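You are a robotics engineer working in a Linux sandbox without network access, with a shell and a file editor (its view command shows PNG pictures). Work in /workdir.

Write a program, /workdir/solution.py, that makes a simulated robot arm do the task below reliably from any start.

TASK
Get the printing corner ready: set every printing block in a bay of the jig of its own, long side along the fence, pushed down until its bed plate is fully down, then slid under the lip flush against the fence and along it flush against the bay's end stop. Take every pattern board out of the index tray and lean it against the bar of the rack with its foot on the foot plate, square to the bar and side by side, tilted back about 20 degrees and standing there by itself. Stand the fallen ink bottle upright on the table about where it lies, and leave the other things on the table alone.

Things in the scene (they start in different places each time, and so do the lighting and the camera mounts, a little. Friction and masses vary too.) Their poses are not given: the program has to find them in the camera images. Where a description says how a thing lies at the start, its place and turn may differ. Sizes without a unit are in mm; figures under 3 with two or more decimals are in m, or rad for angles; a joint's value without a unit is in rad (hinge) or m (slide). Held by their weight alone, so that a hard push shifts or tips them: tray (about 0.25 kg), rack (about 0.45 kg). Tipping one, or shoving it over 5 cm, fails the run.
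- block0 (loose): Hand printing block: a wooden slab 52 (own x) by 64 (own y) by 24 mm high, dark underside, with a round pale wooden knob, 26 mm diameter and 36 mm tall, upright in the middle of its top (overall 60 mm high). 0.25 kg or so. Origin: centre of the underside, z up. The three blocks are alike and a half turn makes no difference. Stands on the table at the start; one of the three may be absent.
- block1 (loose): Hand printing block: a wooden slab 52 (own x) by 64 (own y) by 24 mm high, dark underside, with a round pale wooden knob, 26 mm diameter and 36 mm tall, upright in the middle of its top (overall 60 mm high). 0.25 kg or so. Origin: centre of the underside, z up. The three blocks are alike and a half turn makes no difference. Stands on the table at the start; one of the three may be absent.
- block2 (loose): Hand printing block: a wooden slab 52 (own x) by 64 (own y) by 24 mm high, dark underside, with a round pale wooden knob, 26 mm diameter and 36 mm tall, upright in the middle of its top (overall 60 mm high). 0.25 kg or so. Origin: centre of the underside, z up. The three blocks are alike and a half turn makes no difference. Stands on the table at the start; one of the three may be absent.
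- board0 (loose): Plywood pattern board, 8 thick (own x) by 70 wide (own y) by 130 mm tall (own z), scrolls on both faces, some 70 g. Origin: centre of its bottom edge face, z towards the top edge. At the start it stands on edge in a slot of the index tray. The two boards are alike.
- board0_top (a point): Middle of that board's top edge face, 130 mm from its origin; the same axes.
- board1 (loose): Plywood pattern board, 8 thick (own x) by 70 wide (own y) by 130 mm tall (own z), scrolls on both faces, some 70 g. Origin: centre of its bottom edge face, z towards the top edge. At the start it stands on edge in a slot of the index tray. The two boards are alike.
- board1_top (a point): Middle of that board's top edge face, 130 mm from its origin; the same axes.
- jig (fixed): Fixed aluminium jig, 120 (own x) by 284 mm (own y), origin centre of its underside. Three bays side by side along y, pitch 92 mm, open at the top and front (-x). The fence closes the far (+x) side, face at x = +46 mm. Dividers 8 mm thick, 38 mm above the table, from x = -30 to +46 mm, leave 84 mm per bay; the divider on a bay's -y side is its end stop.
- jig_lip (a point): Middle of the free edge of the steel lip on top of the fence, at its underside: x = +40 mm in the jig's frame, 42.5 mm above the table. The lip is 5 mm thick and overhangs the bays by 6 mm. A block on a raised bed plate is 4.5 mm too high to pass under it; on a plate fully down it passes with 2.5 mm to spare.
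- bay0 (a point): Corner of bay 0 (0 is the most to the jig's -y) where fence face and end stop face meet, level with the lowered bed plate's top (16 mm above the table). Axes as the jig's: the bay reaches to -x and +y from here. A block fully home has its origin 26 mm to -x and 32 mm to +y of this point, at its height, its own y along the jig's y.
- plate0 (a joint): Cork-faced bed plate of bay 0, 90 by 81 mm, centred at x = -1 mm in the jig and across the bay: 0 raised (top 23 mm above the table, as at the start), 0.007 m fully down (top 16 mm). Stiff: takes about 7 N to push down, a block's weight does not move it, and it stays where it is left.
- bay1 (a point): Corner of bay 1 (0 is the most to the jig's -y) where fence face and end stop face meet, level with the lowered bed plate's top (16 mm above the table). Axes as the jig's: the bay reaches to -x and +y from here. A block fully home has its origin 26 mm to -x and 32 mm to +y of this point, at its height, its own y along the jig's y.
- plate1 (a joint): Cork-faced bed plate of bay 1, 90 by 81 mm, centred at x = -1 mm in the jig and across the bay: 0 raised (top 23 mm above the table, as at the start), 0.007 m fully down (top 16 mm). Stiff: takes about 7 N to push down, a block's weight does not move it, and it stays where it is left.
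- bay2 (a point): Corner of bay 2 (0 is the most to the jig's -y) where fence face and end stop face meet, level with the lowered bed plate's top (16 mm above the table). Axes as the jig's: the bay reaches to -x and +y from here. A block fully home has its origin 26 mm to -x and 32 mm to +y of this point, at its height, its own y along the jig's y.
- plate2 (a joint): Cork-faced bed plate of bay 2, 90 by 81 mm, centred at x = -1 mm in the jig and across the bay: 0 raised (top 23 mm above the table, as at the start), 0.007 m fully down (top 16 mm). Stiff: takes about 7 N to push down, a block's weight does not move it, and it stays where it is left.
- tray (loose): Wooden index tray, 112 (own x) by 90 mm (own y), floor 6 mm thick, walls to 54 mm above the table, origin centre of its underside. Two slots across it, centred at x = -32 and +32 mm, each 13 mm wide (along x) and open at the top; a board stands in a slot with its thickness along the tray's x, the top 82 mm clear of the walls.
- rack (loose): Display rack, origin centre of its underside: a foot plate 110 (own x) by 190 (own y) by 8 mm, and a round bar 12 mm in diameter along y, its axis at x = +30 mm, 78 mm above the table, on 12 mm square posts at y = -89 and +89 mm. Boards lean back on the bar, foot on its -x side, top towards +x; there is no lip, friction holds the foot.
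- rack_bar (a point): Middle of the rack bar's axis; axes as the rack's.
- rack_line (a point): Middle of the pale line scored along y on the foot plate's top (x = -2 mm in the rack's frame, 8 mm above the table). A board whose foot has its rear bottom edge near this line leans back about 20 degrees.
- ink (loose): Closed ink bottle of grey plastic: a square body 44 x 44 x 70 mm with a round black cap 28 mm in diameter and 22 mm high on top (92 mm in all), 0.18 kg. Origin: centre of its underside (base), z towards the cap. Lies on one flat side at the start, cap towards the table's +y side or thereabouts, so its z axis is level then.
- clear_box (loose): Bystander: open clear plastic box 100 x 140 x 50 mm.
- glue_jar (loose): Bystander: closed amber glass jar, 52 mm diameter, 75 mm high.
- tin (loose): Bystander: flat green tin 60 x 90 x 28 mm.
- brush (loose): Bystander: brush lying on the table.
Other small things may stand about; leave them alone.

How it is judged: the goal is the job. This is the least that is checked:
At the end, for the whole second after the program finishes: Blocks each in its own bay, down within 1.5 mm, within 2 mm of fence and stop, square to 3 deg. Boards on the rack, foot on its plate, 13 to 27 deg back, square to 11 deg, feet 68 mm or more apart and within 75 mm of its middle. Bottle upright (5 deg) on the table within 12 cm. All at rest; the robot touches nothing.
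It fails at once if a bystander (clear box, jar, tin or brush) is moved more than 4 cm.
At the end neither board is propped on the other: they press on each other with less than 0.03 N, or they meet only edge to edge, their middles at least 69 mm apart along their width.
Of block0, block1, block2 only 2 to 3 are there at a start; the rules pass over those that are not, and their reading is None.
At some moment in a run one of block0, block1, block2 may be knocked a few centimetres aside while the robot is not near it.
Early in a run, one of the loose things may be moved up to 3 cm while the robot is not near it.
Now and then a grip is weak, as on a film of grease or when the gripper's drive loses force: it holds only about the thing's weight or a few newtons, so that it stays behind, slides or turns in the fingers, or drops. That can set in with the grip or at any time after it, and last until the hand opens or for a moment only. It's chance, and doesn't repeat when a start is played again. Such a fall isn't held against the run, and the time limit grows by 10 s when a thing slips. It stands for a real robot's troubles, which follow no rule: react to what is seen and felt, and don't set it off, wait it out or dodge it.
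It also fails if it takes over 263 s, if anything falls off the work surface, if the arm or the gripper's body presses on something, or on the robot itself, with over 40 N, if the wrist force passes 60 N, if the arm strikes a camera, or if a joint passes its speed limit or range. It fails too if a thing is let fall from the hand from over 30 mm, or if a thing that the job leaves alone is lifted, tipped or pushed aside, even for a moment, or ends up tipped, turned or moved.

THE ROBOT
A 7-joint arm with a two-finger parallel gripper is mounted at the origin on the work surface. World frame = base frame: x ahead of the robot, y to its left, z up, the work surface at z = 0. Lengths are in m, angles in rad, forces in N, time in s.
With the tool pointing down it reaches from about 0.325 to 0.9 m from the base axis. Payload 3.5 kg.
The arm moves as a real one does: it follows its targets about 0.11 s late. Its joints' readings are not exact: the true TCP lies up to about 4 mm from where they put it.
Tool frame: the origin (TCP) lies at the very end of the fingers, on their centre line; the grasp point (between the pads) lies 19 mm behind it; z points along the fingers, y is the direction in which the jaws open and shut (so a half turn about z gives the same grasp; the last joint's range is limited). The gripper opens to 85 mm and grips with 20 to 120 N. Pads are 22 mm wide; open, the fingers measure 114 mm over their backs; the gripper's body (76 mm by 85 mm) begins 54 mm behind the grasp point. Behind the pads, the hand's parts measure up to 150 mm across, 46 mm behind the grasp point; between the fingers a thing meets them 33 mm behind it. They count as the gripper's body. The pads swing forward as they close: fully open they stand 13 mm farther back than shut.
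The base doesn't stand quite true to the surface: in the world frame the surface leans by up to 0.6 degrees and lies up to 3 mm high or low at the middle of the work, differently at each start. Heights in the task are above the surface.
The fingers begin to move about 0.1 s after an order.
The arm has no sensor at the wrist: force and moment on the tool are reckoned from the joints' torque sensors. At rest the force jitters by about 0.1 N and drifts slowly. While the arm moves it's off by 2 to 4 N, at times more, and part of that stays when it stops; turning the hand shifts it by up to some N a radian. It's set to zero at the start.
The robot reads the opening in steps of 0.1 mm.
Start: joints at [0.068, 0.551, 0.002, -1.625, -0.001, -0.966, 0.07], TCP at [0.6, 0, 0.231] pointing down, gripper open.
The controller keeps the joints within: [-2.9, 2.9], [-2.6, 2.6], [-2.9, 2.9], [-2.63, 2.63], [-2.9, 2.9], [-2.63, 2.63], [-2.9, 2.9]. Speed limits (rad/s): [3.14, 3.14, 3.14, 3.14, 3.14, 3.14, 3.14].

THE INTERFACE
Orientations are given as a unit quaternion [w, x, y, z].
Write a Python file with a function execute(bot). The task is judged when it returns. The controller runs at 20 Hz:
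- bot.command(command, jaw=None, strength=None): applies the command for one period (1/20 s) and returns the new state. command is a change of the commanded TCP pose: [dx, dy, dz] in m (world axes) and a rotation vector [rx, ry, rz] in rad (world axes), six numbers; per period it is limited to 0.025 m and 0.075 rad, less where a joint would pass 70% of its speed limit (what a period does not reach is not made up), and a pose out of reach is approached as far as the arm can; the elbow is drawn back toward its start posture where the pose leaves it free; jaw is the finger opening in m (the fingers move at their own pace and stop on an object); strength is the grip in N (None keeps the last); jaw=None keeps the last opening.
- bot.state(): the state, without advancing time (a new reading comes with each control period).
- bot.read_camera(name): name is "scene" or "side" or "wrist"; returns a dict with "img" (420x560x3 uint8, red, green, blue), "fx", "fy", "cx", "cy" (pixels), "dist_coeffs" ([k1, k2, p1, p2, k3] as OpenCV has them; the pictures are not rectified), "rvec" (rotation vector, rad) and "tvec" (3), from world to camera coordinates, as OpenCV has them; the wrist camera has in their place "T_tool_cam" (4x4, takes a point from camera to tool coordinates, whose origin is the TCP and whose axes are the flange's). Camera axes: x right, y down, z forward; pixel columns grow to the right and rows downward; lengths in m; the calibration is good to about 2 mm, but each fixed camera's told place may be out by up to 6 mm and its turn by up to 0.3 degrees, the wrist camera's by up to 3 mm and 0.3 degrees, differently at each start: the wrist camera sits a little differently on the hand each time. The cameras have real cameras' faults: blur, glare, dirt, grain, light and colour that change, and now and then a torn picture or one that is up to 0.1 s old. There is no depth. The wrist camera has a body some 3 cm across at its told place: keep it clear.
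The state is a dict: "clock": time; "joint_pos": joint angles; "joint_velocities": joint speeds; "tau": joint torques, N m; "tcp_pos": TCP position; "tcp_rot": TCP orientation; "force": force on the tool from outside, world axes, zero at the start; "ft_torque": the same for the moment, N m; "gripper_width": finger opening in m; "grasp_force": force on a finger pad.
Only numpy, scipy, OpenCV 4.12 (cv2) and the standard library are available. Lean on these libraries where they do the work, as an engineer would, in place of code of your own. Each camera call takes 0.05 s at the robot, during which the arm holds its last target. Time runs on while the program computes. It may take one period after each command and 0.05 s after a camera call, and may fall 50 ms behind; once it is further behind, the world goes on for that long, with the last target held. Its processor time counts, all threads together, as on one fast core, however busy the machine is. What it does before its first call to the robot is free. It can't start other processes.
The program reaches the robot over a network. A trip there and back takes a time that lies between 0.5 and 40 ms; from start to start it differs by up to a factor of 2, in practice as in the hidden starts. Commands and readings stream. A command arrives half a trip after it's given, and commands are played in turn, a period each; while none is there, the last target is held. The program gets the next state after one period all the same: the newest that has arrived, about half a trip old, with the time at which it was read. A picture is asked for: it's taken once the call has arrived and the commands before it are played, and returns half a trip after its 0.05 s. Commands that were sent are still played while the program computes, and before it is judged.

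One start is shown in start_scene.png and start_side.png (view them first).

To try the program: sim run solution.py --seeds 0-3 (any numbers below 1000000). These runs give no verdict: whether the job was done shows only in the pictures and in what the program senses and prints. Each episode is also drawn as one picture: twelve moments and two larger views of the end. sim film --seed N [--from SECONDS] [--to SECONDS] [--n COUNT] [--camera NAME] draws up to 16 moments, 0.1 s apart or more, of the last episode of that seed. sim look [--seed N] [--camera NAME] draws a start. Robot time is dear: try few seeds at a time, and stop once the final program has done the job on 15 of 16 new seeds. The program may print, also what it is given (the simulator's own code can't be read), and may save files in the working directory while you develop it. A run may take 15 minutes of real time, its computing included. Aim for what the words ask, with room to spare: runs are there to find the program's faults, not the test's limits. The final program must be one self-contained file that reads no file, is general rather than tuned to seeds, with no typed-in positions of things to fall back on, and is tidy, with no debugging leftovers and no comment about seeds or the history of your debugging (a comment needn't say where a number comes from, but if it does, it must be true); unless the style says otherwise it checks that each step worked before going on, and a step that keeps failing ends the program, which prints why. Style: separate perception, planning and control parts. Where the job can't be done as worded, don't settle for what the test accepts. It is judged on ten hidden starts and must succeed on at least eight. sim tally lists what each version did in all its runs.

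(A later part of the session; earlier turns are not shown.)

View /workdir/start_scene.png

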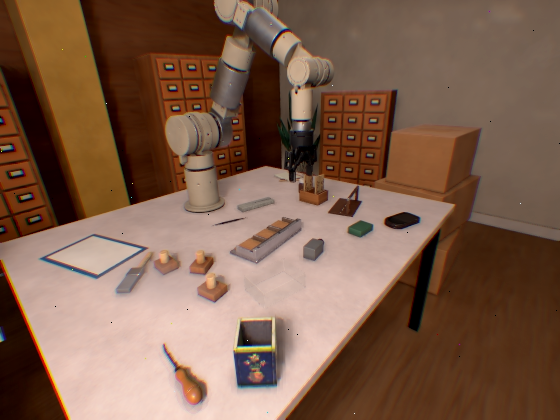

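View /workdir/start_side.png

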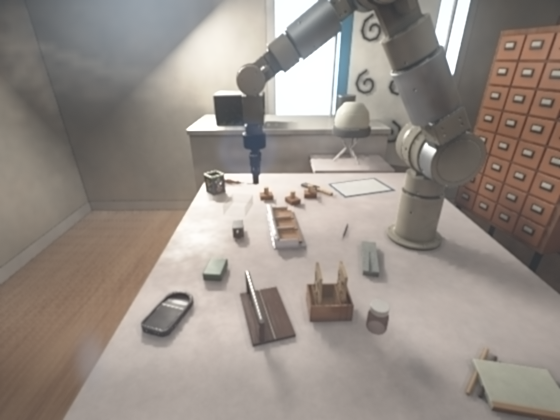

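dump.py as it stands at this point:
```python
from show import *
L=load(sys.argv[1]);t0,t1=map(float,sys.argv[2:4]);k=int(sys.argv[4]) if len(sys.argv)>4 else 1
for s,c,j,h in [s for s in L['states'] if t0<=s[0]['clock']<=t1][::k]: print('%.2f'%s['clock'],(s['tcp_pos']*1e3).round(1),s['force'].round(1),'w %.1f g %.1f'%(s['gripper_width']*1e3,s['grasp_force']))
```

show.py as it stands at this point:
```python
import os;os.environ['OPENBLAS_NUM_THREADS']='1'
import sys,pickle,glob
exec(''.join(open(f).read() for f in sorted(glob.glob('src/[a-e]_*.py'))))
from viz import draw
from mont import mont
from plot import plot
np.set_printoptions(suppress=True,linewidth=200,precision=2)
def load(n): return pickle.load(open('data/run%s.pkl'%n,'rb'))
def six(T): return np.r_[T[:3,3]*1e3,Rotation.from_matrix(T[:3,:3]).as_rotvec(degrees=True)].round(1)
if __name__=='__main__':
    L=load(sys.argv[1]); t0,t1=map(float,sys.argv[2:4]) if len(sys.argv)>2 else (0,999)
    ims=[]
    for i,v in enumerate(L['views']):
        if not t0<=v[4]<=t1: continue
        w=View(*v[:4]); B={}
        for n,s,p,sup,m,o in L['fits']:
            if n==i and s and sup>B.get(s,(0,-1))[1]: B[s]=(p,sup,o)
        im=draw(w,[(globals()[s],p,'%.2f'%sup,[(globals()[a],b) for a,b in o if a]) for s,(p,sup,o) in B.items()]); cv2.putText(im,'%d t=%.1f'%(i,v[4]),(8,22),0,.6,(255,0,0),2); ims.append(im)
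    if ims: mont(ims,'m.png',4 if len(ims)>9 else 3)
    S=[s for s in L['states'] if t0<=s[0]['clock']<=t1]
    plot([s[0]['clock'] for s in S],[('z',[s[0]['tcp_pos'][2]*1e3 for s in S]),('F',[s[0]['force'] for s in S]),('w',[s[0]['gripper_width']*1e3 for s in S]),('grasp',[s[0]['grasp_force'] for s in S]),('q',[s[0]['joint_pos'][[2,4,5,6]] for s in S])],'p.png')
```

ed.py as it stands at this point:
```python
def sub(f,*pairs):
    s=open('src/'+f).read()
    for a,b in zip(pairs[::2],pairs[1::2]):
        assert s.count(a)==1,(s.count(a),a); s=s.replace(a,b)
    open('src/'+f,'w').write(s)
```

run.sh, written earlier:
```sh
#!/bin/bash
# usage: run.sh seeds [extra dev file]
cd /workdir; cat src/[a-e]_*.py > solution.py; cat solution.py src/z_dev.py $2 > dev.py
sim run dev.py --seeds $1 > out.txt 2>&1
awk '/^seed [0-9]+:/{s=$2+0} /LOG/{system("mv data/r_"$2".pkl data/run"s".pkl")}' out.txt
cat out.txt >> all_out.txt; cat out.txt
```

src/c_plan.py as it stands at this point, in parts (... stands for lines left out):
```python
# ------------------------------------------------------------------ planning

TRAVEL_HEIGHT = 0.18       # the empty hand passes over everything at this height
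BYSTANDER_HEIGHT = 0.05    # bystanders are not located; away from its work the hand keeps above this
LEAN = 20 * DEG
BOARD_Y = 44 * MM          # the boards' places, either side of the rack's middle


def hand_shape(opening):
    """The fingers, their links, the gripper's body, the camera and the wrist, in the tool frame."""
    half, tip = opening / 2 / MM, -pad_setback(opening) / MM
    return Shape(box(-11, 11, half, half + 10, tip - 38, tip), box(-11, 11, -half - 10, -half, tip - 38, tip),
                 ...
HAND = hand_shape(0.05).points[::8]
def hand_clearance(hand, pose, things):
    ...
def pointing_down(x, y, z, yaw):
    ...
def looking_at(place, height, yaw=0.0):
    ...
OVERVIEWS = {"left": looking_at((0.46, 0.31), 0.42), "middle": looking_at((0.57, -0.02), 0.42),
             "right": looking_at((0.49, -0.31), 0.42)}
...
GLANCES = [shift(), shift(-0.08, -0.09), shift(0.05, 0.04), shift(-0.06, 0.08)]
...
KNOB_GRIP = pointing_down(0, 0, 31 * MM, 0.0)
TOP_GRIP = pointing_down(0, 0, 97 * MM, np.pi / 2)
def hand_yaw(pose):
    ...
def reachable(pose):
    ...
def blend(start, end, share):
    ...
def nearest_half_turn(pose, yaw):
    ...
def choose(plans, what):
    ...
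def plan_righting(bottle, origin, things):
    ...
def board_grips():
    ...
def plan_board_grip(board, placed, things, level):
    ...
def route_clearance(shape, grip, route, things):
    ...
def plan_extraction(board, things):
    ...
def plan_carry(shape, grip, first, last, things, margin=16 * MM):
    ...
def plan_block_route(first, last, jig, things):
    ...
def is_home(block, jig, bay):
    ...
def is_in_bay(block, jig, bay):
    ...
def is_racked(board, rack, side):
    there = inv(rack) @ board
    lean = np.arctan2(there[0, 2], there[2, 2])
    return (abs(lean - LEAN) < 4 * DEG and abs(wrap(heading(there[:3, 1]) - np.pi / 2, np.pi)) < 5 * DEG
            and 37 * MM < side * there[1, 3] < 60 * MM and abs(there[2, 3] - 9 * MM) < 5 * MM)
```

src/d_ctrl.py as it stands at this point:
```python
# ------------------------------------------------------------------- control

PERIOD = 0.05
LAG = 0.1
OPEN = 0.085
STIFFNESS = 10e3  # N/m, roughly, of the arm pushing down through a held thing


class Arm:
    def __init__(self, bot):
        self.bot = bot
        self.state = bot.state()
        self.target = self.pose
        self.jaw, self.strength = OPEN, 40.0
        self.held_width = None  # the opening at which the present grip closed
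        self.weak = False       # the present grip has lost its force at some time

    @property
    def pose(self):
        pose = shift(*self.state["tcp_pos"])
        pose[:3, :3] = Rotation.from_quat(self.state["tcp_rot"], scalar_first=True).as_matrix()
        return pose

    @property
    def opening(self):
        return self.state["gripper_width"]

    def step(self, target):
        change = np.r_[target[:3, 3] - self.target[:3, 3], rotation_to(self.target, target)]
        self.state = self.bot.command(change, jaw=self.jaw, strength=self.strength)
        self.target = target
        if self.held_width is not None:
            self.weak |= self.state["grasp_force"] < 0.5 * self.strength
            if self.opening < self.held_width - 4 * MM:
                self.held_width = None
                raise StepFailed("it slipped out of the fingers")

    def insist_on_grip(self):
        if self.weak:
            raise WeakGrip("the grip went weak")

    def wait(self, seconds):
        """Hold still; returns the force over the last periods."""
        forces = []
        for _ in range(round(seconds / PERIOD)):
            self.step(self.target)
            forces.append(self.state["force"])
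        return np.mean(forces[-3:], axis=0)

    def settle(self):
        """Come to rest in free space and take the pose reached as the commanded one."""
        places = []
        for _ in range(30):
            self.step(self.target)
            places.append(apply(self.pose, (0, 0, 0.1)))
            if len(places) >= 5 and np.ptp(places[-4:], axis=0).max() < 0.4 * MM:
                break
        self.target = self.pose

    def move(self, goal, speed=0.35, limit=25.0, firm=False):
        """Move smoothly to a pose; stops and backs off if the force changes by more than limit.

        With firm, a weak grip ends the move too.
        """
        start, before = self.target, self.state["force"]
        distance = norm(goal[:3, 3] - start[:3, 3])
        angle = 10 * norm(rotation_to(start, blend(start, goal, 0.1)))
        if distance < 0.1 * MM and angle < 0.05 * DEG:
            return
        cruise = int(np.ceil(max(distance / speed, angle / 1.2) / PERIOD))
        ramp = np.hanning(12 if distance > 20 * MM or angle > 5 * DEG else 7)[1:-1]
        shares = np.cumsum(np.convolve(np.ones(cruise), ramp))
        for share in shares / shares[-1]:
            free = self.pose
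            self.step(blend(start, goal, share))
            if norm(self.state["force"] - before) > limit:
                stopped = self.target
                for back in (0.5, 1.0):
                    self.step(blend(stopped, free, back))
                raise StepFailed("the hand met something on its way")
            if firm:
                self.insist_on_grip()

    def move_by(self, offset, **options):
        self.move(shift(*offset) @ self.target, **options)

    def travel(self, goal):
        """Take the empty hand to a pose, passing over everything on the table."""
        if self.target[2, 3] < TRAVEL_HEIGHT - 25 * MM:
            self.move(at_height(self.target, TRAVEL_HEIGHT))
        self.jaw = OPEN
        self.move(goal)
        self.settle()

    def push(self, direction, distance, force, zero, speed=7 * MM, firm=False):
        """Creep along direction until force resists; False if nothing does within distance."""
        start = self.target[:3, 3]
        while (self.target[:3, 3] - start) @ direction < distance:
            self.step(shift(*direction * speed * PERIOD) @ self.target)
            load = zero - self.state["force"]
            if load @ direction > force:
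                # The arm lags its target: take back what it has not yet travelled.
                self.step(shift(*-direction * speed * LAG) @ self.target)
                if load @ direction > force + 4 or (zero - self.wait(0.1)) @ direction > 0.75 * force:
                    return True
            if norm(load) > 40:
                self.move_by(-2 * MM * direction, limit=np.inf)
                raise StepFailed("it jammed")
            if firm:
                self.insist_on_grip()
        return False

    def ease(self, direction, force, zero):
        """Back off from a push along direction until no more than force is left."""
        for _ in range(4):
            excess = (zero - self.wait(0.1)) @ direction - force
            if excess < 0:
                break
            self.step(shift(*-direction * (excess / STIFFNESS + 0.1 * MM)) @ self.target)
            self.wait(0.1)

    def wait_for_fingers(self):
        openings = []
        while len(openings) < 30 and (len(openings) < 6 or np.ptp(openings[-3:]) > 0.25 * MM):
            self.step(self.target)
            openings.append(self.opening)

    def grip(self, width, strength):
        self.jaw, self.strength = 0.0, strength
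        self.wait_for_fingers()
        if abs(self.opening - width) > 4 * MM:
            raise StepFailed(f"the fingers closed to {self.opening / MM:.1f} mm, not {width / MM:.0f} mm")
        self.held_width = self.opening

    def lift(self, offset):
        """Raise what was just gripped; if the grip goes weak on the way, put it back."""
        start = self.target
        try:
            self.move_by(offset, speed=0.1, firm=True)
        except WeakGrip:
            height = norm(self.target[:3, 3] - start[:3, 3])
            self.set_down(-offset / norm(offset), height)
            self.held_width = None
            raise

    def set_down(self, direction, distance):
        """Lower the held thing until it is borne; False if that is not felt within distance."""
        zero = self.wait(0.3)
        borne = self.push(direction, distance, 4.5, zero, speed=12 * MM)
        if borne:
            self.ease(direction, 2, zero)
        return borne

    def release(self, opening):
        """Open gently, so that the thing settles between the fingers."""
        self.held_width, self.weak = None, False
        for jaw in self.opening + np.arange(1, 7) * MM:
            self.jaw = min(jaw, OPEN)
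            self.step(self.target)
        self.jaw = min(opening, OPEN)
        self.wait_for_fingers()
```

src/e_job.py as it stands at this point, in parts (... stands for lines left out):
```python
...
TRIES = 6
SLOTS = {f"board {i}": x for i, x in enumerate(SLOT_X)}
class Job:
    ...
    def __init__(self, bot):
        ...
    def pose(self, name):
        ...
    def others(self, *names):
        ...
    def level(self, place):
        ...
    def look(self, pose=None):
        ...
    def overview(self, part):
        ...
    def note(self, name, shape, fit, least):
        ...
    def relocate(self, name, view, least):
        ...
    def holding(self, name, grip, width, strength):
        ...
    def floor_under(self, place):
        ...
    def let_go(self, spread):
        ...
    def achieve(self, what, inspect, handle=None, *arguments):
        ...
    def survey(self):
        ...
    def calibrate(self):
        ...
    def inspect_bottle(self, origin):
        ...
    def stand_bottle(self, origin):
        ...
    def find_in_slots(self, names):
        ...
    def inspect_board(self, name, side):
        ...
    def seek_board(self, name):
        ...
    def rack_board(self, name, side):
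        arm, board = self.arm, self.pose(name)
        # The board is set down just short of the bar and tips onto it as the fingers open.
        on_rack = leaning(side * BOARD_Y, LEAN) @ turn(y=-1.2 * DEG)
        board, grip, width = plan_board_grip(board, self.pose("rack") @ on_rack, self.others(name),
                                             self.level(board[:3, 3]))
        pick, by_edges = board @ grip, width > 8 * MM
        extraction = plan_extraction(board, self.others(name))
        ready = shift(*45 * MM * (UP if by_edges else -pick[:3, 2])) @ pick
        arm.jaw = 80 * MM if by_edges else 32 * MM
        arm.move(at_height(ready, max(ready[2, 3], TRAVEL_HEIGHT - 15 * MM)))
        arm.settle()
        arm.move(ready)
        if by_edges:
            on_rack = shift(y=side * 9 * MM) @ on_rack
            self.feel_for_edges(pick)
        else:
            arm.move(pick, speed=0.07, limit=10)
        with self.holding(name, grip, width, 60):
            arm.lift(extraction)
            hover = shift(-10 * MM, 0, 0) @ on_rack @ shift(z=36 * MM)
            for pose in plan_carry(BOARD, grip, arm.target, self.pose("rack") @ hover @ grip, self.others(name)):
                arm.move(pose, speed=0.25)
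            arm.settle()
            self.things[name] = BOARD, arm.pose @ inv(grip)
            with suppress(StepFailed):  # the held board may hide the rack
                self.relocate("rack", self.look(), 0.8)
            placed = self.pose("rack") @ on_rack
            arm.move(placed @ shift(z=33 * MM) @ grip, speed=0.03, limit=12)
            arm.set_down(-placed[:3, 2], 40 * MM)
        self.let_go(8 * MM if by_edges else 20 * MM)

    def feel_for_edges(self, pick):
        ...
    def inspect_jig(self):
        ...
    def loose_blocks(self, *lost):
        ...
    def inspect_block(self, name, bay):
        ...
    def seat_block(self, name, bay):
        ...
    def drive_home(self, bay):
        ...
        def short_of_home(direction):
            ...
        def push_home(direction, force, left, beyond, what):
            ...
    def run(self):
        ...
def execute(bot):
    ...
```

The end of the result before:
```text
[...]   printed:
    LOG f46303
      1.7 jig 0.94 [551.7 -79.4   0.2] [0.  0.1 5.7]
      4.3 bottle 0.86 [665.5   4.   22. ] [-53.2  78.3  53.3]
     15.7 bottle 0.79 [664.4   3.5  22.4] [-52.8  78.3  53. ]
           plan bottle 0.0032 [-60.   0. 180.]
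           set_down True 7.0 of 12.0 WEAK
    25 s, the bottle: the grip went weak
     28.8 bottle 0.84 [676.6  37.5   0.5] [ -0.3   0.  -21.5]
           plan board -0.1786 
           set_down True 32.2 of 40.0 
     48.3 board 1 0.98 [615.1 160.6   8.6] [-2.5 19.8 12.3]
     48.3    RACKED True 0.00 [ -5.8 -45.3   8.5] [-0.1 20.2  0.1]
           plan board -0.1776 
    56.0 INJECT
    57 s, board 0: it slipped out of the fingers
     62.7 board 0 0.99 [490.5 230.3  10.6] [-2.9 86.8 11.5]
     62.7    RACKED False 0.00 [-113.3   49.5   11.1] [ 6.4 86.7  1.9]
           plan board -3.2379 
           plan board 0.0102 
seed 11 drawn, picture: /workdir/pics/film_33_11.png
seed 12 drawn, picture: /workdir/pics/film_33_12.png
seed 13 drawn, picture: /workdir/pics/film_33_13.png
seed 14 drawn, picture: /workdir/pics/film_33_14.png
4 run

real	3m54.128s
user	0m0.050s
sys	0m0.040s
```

```bash
cd /workdir; python3 dump.py 14 69 73 2 | tail -22; python3 dump.py 13 107 115.5 3; python3 show.py 13 44 121; sim film --seed 13 --from 103 --to 115.5 --n 16 --camera side
```

View /workdir/m.png

```bash
cd /workdir; cp $(ls -t pics/part* | head -1) f.png
```

View /workdir/f.png

```text
70.24 [543.9 239.1   7.7] [0.4 0.7 0.5] w 80.0 g 0.0
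70.34 [543.9 239.1   7.3] [0.5 1.  0.8] w 80.0 g 0.0
70.44 [543.9 239.1   6.9] [0.2 1.4 0.4] w 80.0 g 0.0
70.54 [543.9 239.1   6.5] [0.1 1.8 0.6] w 80.0 g 0.0
70.64 [543.9 239.1   6.1] [0.5 1.6 0.5] w 80.0 g 0.0
70.74 [543.9 239.1   5.7] [0.1 1.5 0. ] w 80.0 g 0.0
70.84 [543.9 239.1   5.3] [ 0.1  1.3 -0.2] w 80.0 g 0.0
70.94 [543.9 239.1   4.9] [ 0.5  0.6 -0.2] w 80.0 g 0.0
71.04 [543.9 239.1   4.5] [ 0.5  0.4 -0.3] w 80.0 g 0.0
71.14 [543.9 239.1   4.1] [-0.3  0.6 -0.1] w 80.0 g 0.0
71.24 [543.9 239.1   3.7] [0.1 0.4 0.4] w 80.0 g 0.3
71.34 [543.9 239.1   3.5] [-0.4  0.8  2.1] w 80.0 g 1.1
71.44 [543.9 239.1   3.3] [-0.3  1.2  4.6] w 80.0 g 2.3
71.54 [543.9 239.1   3.2] [-0.4  1.3  6.8] w 80.0 g 3.4
71.64 [543.9 239.    3.2] [-0.1  1.3  7.4] w 80.0 g 3.6
71.74 [543.9 239.    3.2] [-0.1  1.4  6.8] w 80.0 g 3.4
71.84 [543.8 239.1   4.1] [ 0.3  1.2 -0.9] w 80.0 g 0.0
71.94 [544.  239.2   6.2] [ 0.   0.7 -1.2] w 80.0 g 0.0
72.04 [544.  239.    6.8] [ 2.2  0.8 10.3] w 68.7 g 9.9
72.14 [545.3 237.8  10.2] [ 2.  -6.8 38. ] w 54.1 g 36.8
72.24 [546.8 235.4  13. ] [ 2.2 -8.7 45.8] w 38.9 g 48.4
72.34 [548.1 234.5  14.8] [  6.  -11.   63.7] w 23.7 g 33.3
107.04 [545.3 199.3  99. ] [ 0.5  1.4 -0.7] w 67.3 g 67.1
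107.19 [545.8 199.4  96.5] [-1.   0.9 -1.5] w 67.3 g 67.1
107.34 [546.  199.9  97.2] [-1.6  0.4 -1.4] w 67.3 g 67.1
107.49 [545.9 200.   97.4] [-1.4  0.5 -1.4] w 67.3 g 67.1
107.97 [545.9 200.   97.2] [-0.7  0.1 -1.3] w 67.3 g 67.1
108.12 [547.2 200.3  97. ] [-0.2  0.4 -1.3] w 67.3 g 67.1
108.28 [551.1 200.9  96.1] [-0.5  1.2 -1. ] w 67.3 g 67.1
108.42 [554.2 201.   94.5] [-0.1  1.3 -1.7] w 67.3 g 67.1
108.58 [554.8 201.   94.1] [ 0.3  1.  -1.8] w 67.3 g 67.1
108.72 [554.5 201.   93.7] [ 1.2  0.7 -2.4] w 67.3 g 67.1
108.88 [554.5 201.2  93.5] [ 1.2  0.7 -2.4] w 67.3 g 67.1
109.03 [554.7 201.7  92.8] [ 0.8 -0.9 -2.1] w 67.3 g 67.1
109.17 [553.7 201.2  90.6] [ 0.  -0.7 -1.9] w 67.3 g 67.1
109.33 [553.  201.1  88.7] [ 0.8  1.  -2.1] w 67.3 g 67.1
109.47 [552.4 201.   87. ] [-0.1  1.3 -1.3] w 67.3 g 67.1
109.62 [551.8 200.9  85.2] [ 0.9 -0.3 -1.5] w 67.3 g 67.1
109.78 [551.2 200.8  83.5] [ 2.  -0.8 -2.2] w 67.3 g 67.1
109.92 [550.6 200.7  81.8] [ 1.3 -0.9 -1.8] w 67.3 g 67.1
110.08 [550.1 200.7  80.1] [ 1.9  0.1 -0.8] w 67.3 g 67.1
110.22 [549.5 200.6  78.4] [ 1.8 -0.  -1.3] w 67.3 g 67.1
110.38 [548.9 200.6  76.7] [ 0.6 -0.2 -1.2] w 67.3 g 67.1
110.53 [548.3 200.5  75. ] [ 0.1  0.9 -1.4] w 67.3 g 67.1
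110.67 [547.7 200.5  73.3] [ 0.5  0.9 -0.8] w 67.3 g 67.1
110.83 [547.2 200.4  71.6] [ 0.4 -0.5 -0.9] w 67.3 g 67.1
110.97 [546.6 200.3  69.9] [ 0.5  0.1 -1.2] w 67.3 g 67.1
111.12 [546.  200.2  68.2] [ 0.7  0.2 -1.4] w 67.3 g 67.1
111.28 [545.4 200.2  66.5] [ 1.7  0.2 -2. ] w 67.3 g 67.1
111.42 [544.8 200.1  64.8] [ 0.9  0.2 -2. ] w 67.3 g 67.1
111.58 [545.1 200.1  63.8] [0.9 1.1 2.5] w 67.3 g 67.7
111.72 [545.8 200.   63.3] [1.8 0.8 8.6] w 67.3 g 68.3
111.88 [545.7 200.   63.4] [2.  0.2 7.5] w 67.3 g 68.2
112.03 [545.4 200.   63.6] [1.9 0.3 6.2] w 67.3 g 68.0
112.17 [545.2 200.   63.7] [2.1 0.6 5.7] w 67.3 g 67.9
112.33 [544.9 200.1  63.8] [2.7 0.3 3.8] w 67.3 g 67.8
112.47 [544.8 200.   63.8] [3.6 0.4 3.7] w 67.3 g 67.7
112.62 [544.5 200.1  64. ] [3.  0.6 1.1] w 67.3 g 67.4
112.78 [544.3 200.1  64. ] [ 2.4  1.1 -0.1] w 67.3 g 67.2
112.92 [543.8 199.9  63.9] [ 1.5  1.  -1.6] w 68.4 g 37.3
113.08 [544.  199.9  64. ] [ 1.2  0.3 -1.8] w 71.3 g 0.0
113.22 [544.3 200.   64.3] [ 1.7  0.2 -1.9] w 75.2 g 0.0
113.38 [544.5 200.1  64.5] [ 1.3  0.  -1.6] w 75.3 g 0.0
113.53 [544.6 200.1  64.7] [ 1.3  0.2 -1.2] w 75.3 g 0.0
113.67 [542.6 199.8  68.5] [ 1.7  0.4 -2.9] w 75.3 g 0.0
113.83 [532.6 198.1  83.2] [ 0.2  0.8 -1.5] w 75.3 g 0.0
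113.97 [521.6 197.7 103.3] [ 0.3  1.4 -1.2] w 75.3 g 0.0
114.12 [516.2 197.4 111.5] [ 0.2  1.1 -1.8] w 75.3 g 0.0
114.28 [515.  196.4 111. ] [ 2.1  1.1 -2.3] w 75.3 g 0.0
114.42 [513.1 194.2 117.3] [-0.3  0.4 -3.4] w 75.3 g 0.0
114.58 [514.1 194.7 146.9] [-1.3  0.9 -1.7] w 75.3 g 0.0
114.72 [515.5 196.  175.2] [ 0.9  1.6 -0.4] w 75.3 g 0.0
114.88 [514.5 196.3 179.7] [ 0.2 -0.  -1.1] w 75.3 g 0.0
115.03 [514.5 196.6 178.9] [ 0.1  0.3 -1.1] w 85.0 g 0.0
115.17 [512.7 197.8 181.4] [-0.5  0.6 -2.4] w 85.0 g 0.0
115.33 [511.4 199.2 190.1] [-0.  -0.9 -2.9] w 85.0 g 0.0
115.47 [510.7 201.  200.9] [ 0.2 -1.  -0.3] w 85.0 g 0.0
picture: /workdir/pics/part_1_13.png
```

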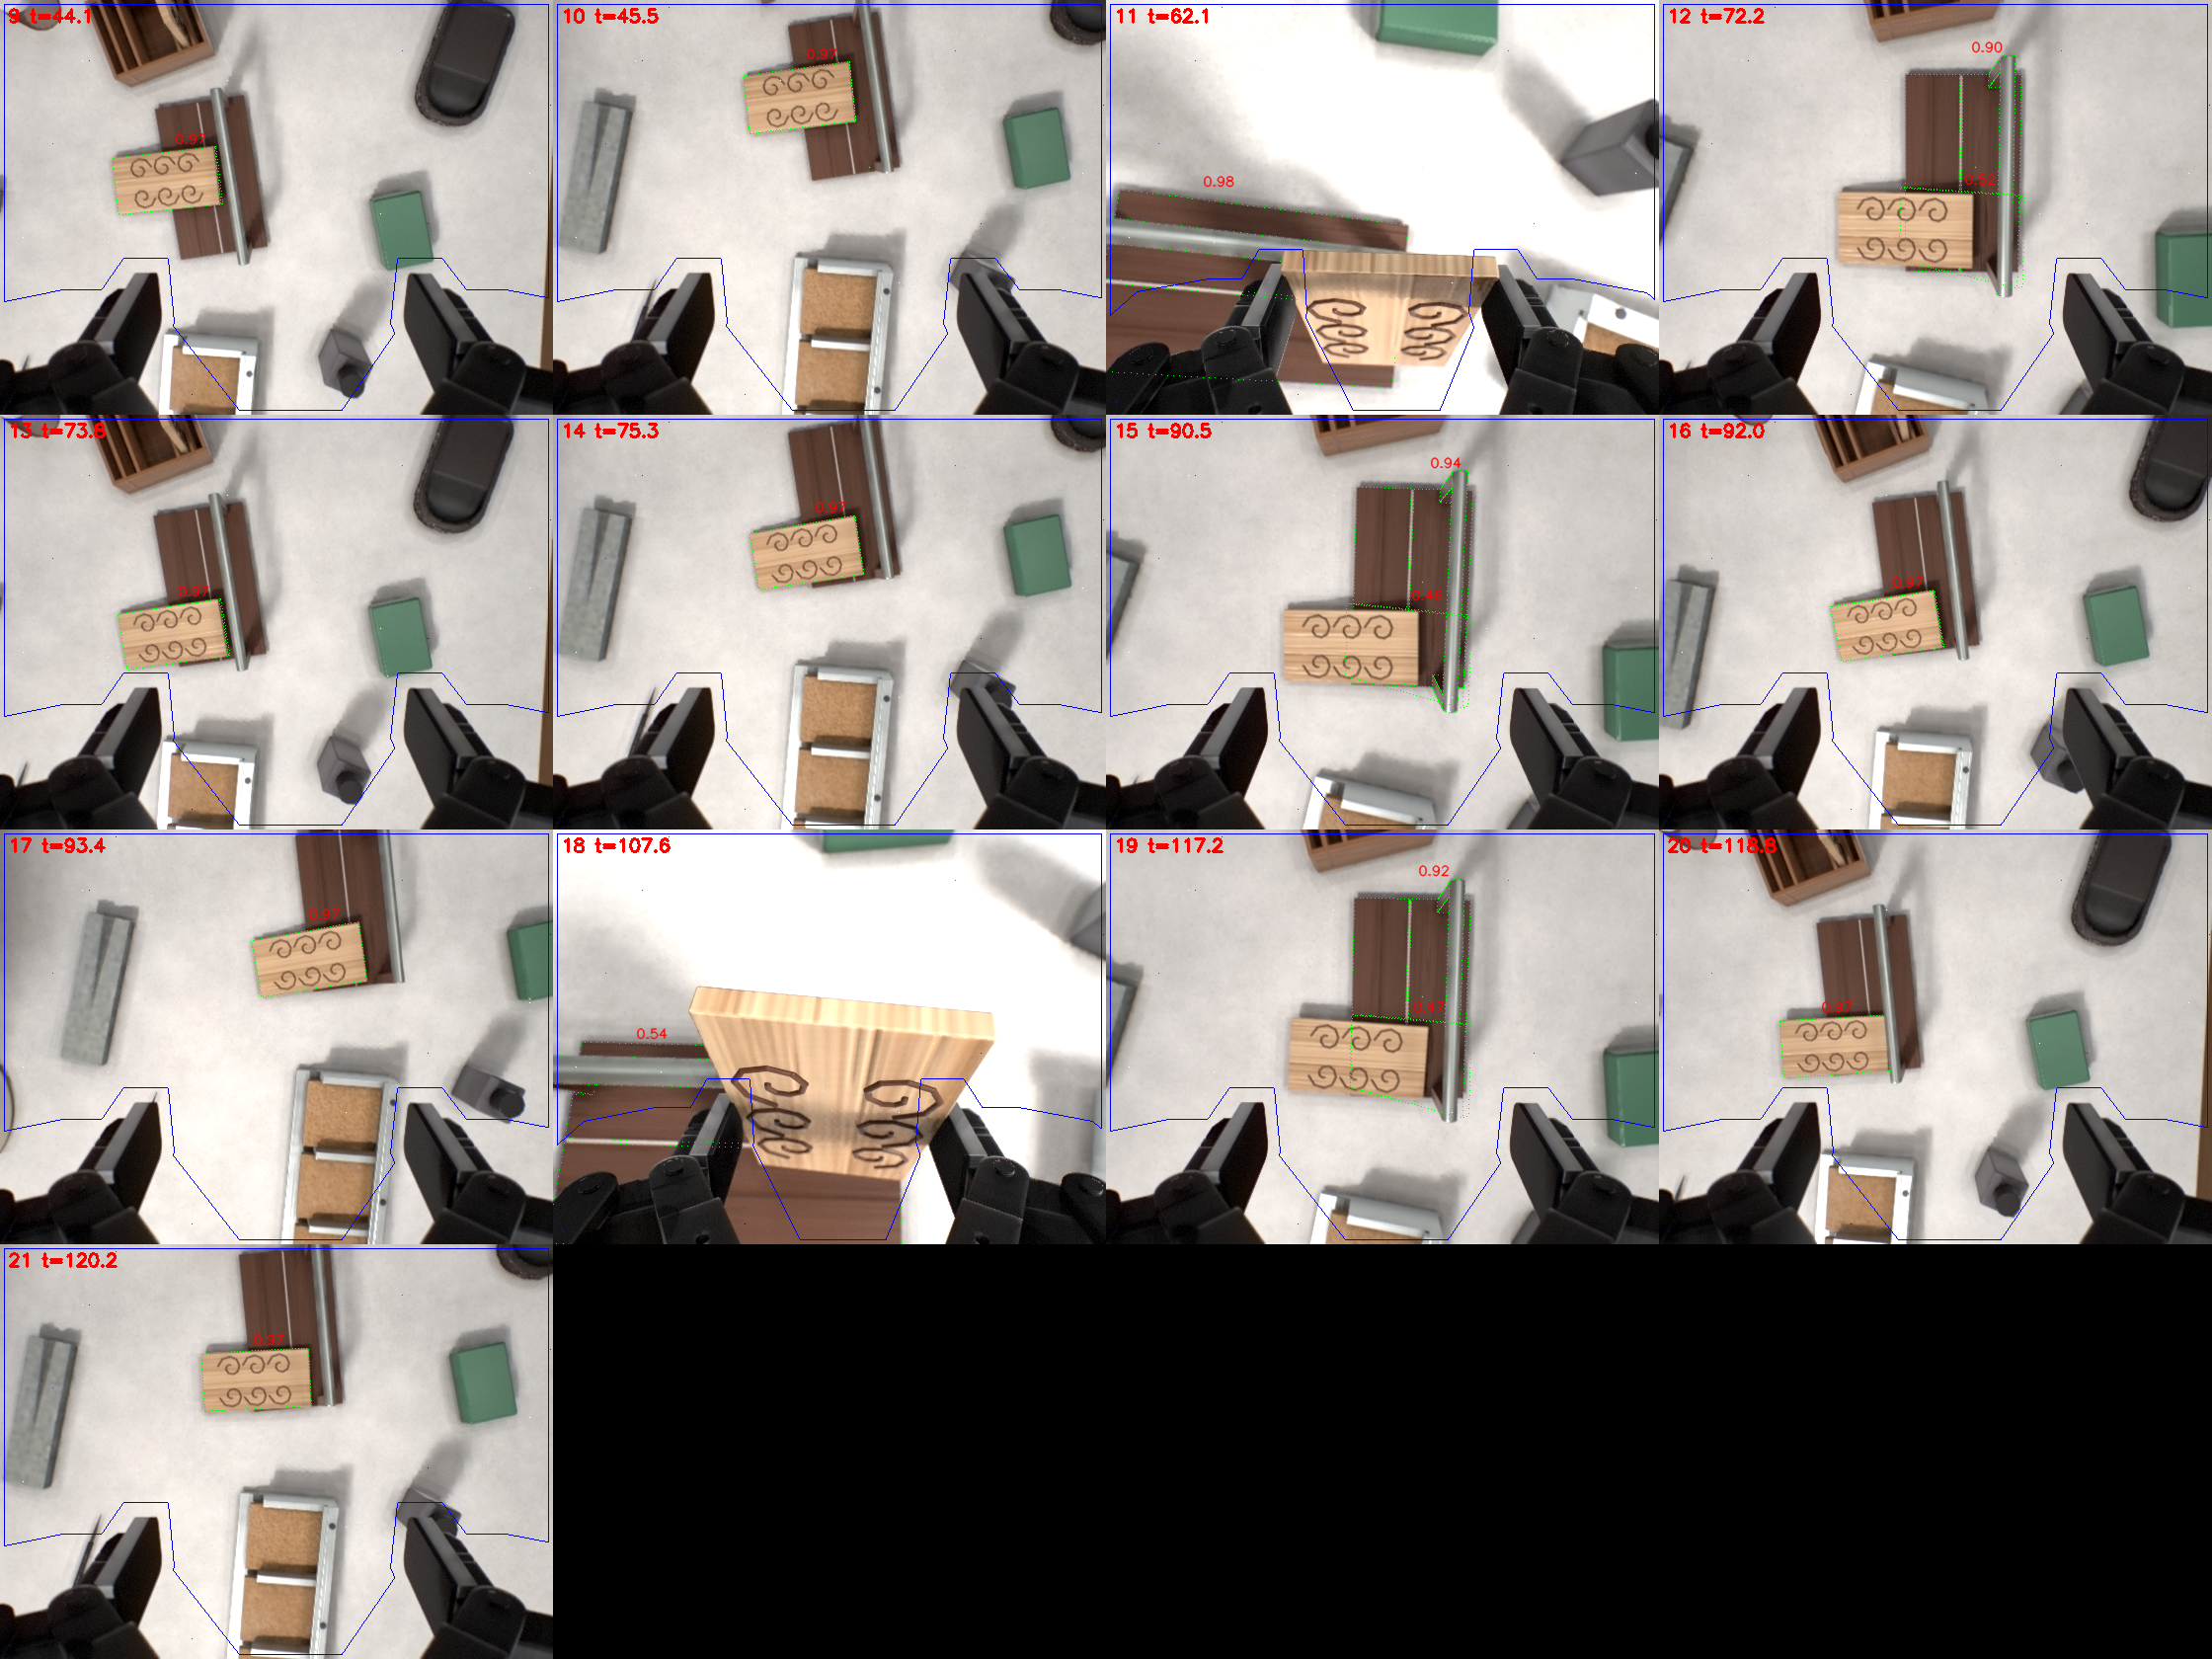

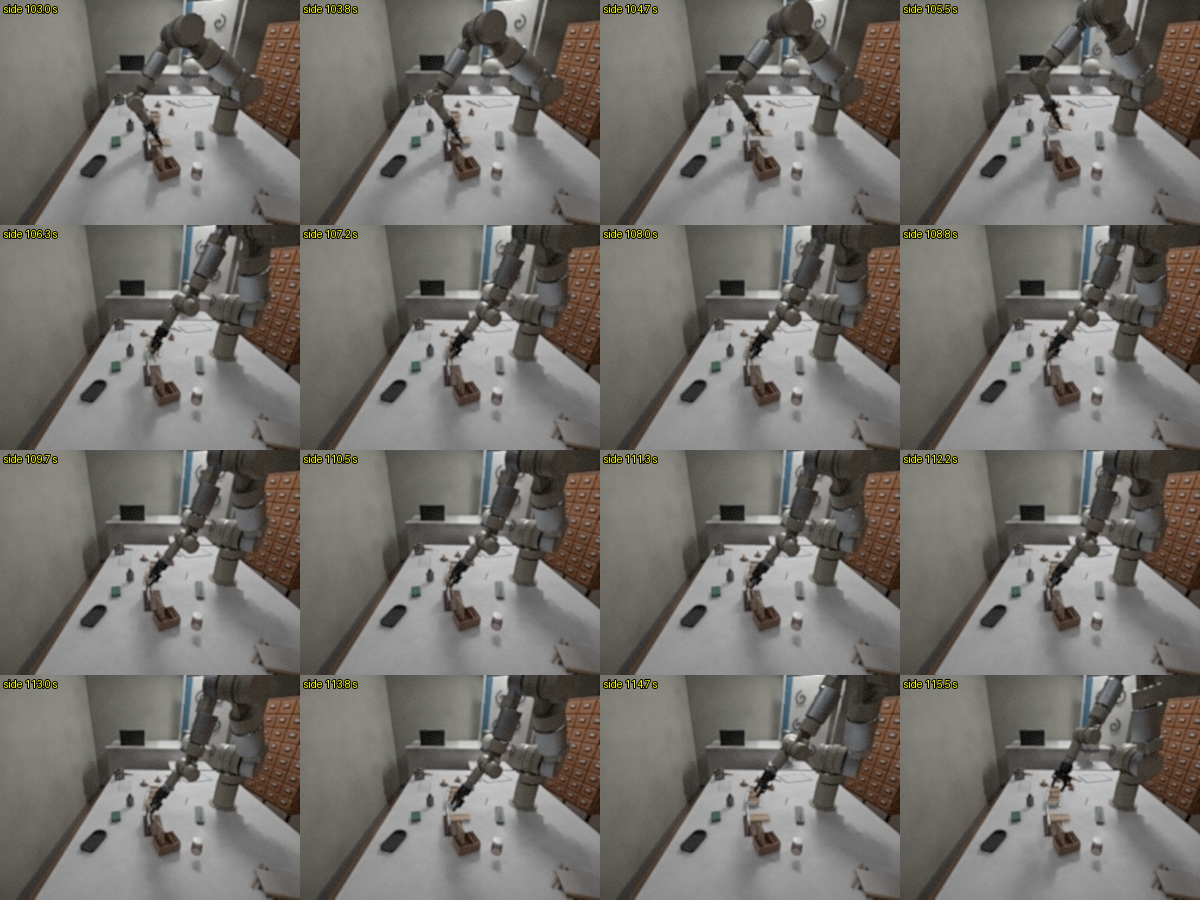

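```bash
cd /workdir; sim film --seed 13 --from 112.7 --to 113.8 --n 12 --camera wrist; cp $(ls -t pics/part* | head -1) f.png; cat > t11.py <<'E'
from show import *
ims=[]
for seed in (12,13):
  L=load(seed)
  for n,v in enumerate(L['views']):
    if .06<v[3]<.07:
        w=View(*v[:4]); f=[f for f in L['fits'] if f[0]==n][0]
        b=min([p for s,p in f[5] if s=='BOARD'],key=lambda p:norm(apply(p,BOARD.middle)-w.tool[:3,3]))
        c=w.tool@shift(z=-.008)
        P=[c@turn(y=a)@turn(z=e)@inv(c)@b for a in span(30*DEG,2*DEG) for e in span(6*DEG,2*DEG)]
        O=np.array(list(product(span(.009,.001),span(.004,.001),span(.008,.001))))@b[:3,:3].T
        r=best_fit(refine([w],BOARD,p,np.repeat([.005,.1],3),reaches=(10,8,6,4,3)) for p in search(w,BOARD,P,O,keep=5))
        print(seed,n,r.support,six(inv(b)@r.pose)); ims.append(draw(w,[(BOARD,b,'')]))
mont(ims,'m.png')
E
python3 t11.py
```

View /workdir/f.png

View /workdir/m.png

```text
picture: /workdir/pics/part_2_13.png
12 20 0.961038961038961 [-3.3 -0.2 -2.3 -0.1 -0.  -0.6]
12 24 0.9135802469135802 [-3.4  0.5 -3.4  0.3  1.5  3.5]
12 28 1.0 [-16.1  -1.   -1.4  -0.3   7.2   4. ]
13 11 1.0 [ 52.9   6.  -11.7   5.3 -21.7  -0.6]
13 18 0.8831168831168831 [-4.4  7.4 -4.2  4.   0.7 -3.5]
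13 25 1.0 [-5.5 -0.3 -2.4 -0.5  0.7 -5.8]
```

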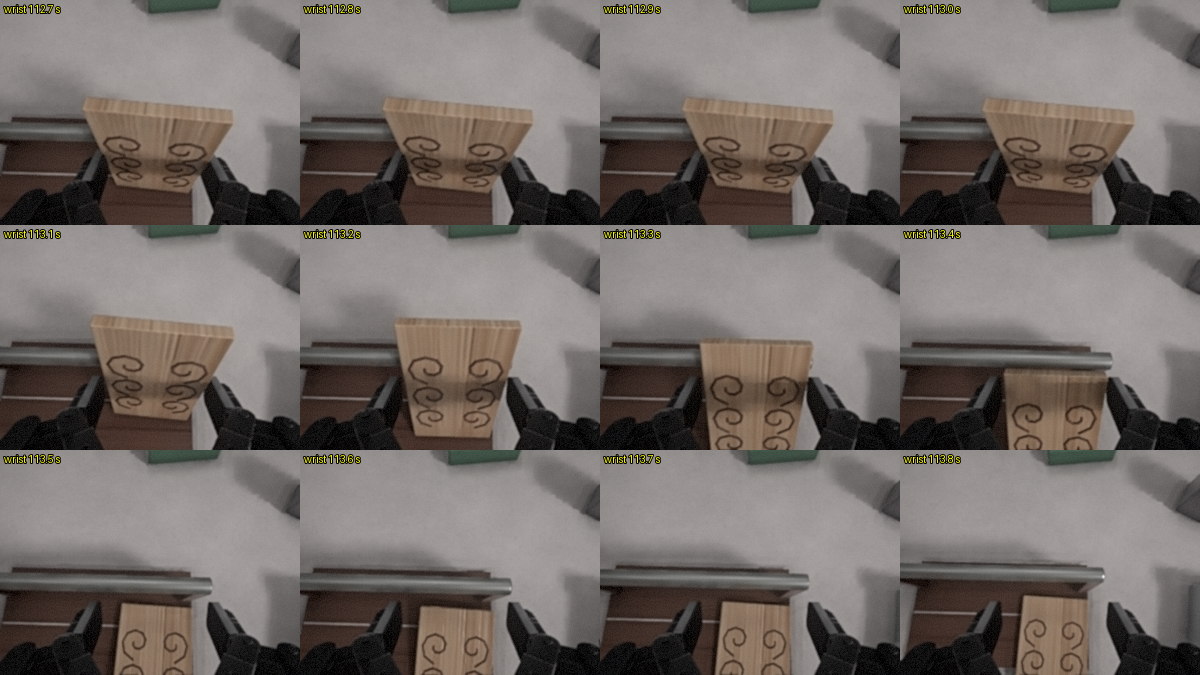

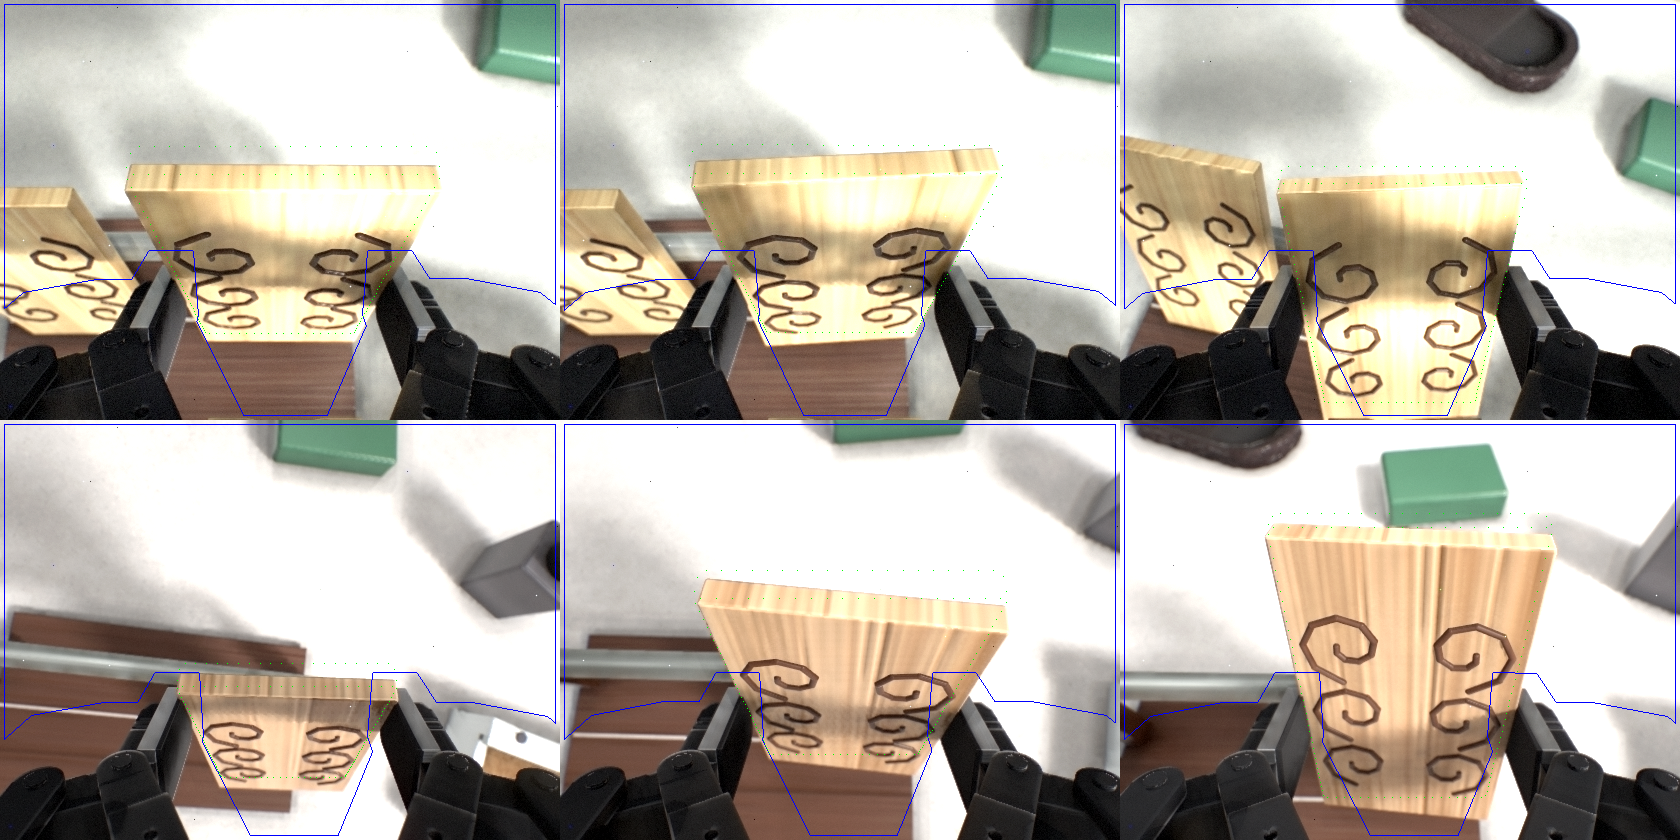

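```bash
cd /workdir; python3 - <<'E'
from ed import sub
sub('c_plan.py','LEAN = 20 * DEG\n','''LEAN = 19 * DEG            # on the steep side of 20 degrees, as a shallower board's foot skids
PARKING_LEAN = 13 * DEG    # for a board held by its edges, which sits less exactly in the hand
''','abs(lean - LEAN) < 4 * DEG','abs(lean - 20 * DEG) < 3.5 * DEG')
sub('d_ctrl.py','self.jaw, self.strength = 0.0, strength','self.jaw, self.strength = max(width - 12 * MM, 0.0), strength')
sub('e_job.py','turn(y=-1.2 * DEG)','turn(y=-1 * DEG)','on_rack = shift(y=side * 9 * MM) @ on_rack','on_rack = leaning(side * (BOARD_Y + 6 * MM), PARKING_LEAN)','grip, width, 60):','grip, width, 25 if by_edges else 60):')
E
time ./run.sh 12-15 src/z_fault.py | grep -v -e ' rack 0' -e ' tray 0' | cut -c1-130; python3 -c "
from show import *
for k in range(12,16): print(sorted({(round(h*1e3),round(s['grasp_force']/10)*10) for s,c,j,h in load(k)['states'][::10] if h}))"
```

```text
seed 12: ran (62.22 s, 7.32 s of it while the program computed)
  peaks (forces smoothed over 0.04 s; joint_speed as a share of its limit): {'wrist_N': 7.07, 'joint_speed': 0.48}
  printed:
    LOG 8ff7e9
      1.7 jig 0.88 [ 499.8 -113.     1.1] [-0.1  0.  -6.2]
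      4.4 bottle 0.88 [685.4   5.2  22. ] [-53.6  77.9  53.6]
     16.1 bottle 0.80 [682.2   3.4  23.5] [-53.   78.2  53.3]
           plan bottle 0.0123 [-60.   0. 180.]
           set_down True 16.5 of 26.0 
     30.9 bottle 0.90 [705.   62.1   1.5] [ -0.2  -0.  -21.7]
           plan board -0.9677 
           set_down True 34.4 of 40.0 
     49.4 board 1 1.00 [522.9 443.1  10.9] [-2.4 18.4 13. ]
     49.4    RACKED True 0.00 [-4.  43.7  9.7] [ 0.1 18.9  0.2]
           plan board -0.9578 
    57.3 INJECT
    58 s, board 0: it slipped out of the fingers
     60.7 board 0 0.95 [545.9 353.   10.4] [-2.5 17.2 12.7]
     60.7    RACKED True 0.00 [ -2.4 -49.5   8. ] [-0.1 17.7 -0.1]
    Stopped: test ends.
seed 13: ran (106.67 s, 10.76 s of it while the program computed)
  peaks (forces smoothed over 0.04 s; joint_speed as a share of its limit): {'wrist_N': 30.81, 'joint_speed': 0.7}
  printed:
    LOG 61d34e
      1.7 jig 0.89 [510.4 -96.4   0.7] [ 0.   0.  -4.6]
      4.4 bottle 0.93 [665.5 -22.4  22. ] [-52.   78.7  52.3]
     16.0 bottle 0.77 [662.5 -20.   23.2] [-51.1  79.   51.2]
           plan bottle 0.0122 [-60.   0. 180.]
           set_down True 17.5 of 26.0 
     31.4 bottle 0.84 [688.9  40.9   1.3] [ -0.1   0.2 -24.2]
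           plan board -0.4014 
    40.9 INJECT
    41 s, board 0: it slipped out of the fingers
     47.0 board 0 0.96 [377.7 211.3   7.8] [-10.9  85.4  12.3]
     47.0    RACKED False 0.00 [-148.3  -17.2    4.9] [-4.4 85.6  4.9]
           plan board -3.3515 
           plan board 0.0106 
           set_down False 0.0 of -3.2 
    57 s, board 0: the hand met something on its way
     64.7 board 0 0.97 [502.3 237.6  18.6] [  8.7 -94.2  10.3]
     64.7    RACKED False 0.00 [-20.4 -10.4  16.2] [  1.6 -94.7   4.1]
           plan board -3.2653 
           plan board 0.0106 
           set_down True 32.1 of 40.0 
     88.7 board 0 0.93 [524.8 198.1  10.9] [-1.3 18.9  7.6]
     88.7    RACKED True 0.00 [ -4.1 -52.    8.4] [-0.3 18.8 -0.1]
           plan board -0.4327 
           set_down True 32.4 of 40.0 
    105.1 board 1 0.88 [510.7 294.1  11.8] [-1.2 19.3  8. ]
    105.1    RACKED True 0.00 [-5.1 45.1  9.9] [ 0.2 19.2  0.2]
    Stopped: test ends.
seed 14: ran (88.74 s, 8.97 s of it while the program computed)
  peaks (forces smoothed over 0.04 s; joint_speed as a share of its limit): {'wrist_N': 8.23, 'joint_speed': 0.7}
  printed:
    LOG 79f8d9
      1.7 jig 0.94 [551.7 -79.4   0.2] [0.  0.1 5.7]
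      4.3 bottle 0.86 [665.5   4.   22. ] [-53.2  78.3  53.3]
     15.3 bottle 0.82 [664.5   3.6  22.4] [-52.8  78.3  53. ]
           plan bottle 0.0031 [-60.   0. 180.]
           set_down True 16.7 of 26.0 
     30.4 bottle 0.90 [687.4  64.    0.6] [ -0.2   0.1 -22. ]
           plan board -0.1728 
           set_down True 31.8 of 40.0 
     49.3 board 1 0.96 [617.4 160.9   8.8] [-2.3 18.1 12.6]
     49.3    RACKED True 0.00 [ -3.6 -45.1   8.6] [-0.1 18.4  0.3]
           plan board -0.1802 
    57.2 INJECT
    58 s, board 0: it slipped out of the fingers
     63.7 board 0 0.93 [474.3 209.8   5.8] [-15.9  83.3  16. ]
     63.7    RACKED False 0.00 [-133.    32.8    7. ] [-6.6 84.5  6.2]
           plan board -3.4291 
           plan board 0.0106 
           set_down True 31.6 of 40.0 
     87.2 board 0 0.92 [598.3 252.7   9.9] [-2.1 17.5 11.9]
     87.2    RACKED True 0.00 [-3.1 47.5 10. ] [-0.1 17.9  0.1]
    Stopped: test ends.
seed 15: ran (120.29 s, 19.66 s of it while the program computed)
  peaks (forces smoothed over 0.04 s; joint_speed as a share of its limit): {'wrist_N': 12.6, 'joint_speed': 0.7}
  printed:
    LOG 0a573c
      1.7 jig 0.92 [468.3 103.8   0.9] [ 0.1  0.  -8.3]
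      4.3 bottle 0.92 [668.9 -58.1  22. ] [-52.8  78.4  52.8]
     15.8 bottle 0.73 [670.  -61.6  22.2] [-52.8  78.3  52.6]
           plan bottle 0.0083 [-60.   0. 180.]
           set_down True 19.6 of 26.0 
     30.8 bottle 0.85 [694.2   1.6   0.4] [ -0.    0.1 -22.3]
           plan board -0.3198 
           set_down True 32.0 of 40.0 
     49.4 board 1 0.95 [662.7 164.8  10. ] [-1.7 19.1 10.8]
     49.4    RACKED True 0.00 [ -5.3 -44.5   9.4] [-0.2 19.5 -0.2]
           plan board -0.3251 
    57.6 INJECT
    58 s, board 0: it slipped out of the fingers
     64.1 board 0 0.97 [672.8 275.5  10.8] [ 15.  -86.7  13.5]
     64.1    RACKED False 0.00 [24.6 62.8  9.9] [  6.8 -87.2   5.4]
           plan board -3.4137 
           plan board 0.0054 
           set_down True 5.2 of 40.0 
     90.1 board 0 0.86 [748.6 279.7   7. ] [  5.3 -45.8  13.2]
     90.1    RACKED False 0.00 [119.9  50.3   5. ] [ -0.6 -45.6   0.1]
    90 s, board 0: there is no safe way to take hold of the board
     96.6 board 0 0.92 [746.4 279.8   5.1] [  5.4 -44.7  13.1]
     96.6    RACKED False 0.00 [117.8  49.9   3.1] [ -0.4 -44.4  -0.4]
    97 s, board 0: there is no safe way to take hold of the board
    103.7 board 0 0.86 [747.3 279.3   6.1] [  4.5 -45.3  13.8]
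    103.7    RACKED False 0.00 [118.3  49.3   3.9] [ -1.3 -44.8   0.3]
    104 s, board 0: there is no safe way to take hold of the board
    110.9 board 0 0.89 [745.9 278.9   5. ] [  4.7 -44.3  13.4]
    110.9    RACKED False 0.00 [116.9  49.4   2.7] [ -1.  -43.8  -0.1]
    111 s, board 0: there is no safe way to take hold of the board
    117.5 board 0 0.87 [746.  279.2   5.2] [  4.8 -44.3  13.4]
    117.5    RACKED False 0.00 [116.9  49.8   2.4] [ -0.9 -43.8   0.2]
    Stopped: board 0 keeps failing: there is no safe way to take hold of the board.
seed 12 drawn, picture: /workdir/pics/film_37_12.png
seed 13 drawn, picture: /workdir/pics/film_37_13.png
seed 14 drawn, picture: /workdir/pics/film_37_14.png
seed 15 drawn, picture: /workdir/pics/film_37_15.png
4 run
[(7, 60), (43, 60)]
[(7, 0), (7, 60), (43, 60), (69, 30)]
[(7, 0), (7, 60), (43, 60), (69, 30)]
[(7, 60), (43, 60), (69, 30)]

real	2m41.598s
user	0m0.056s
sys	0m0.031s
```

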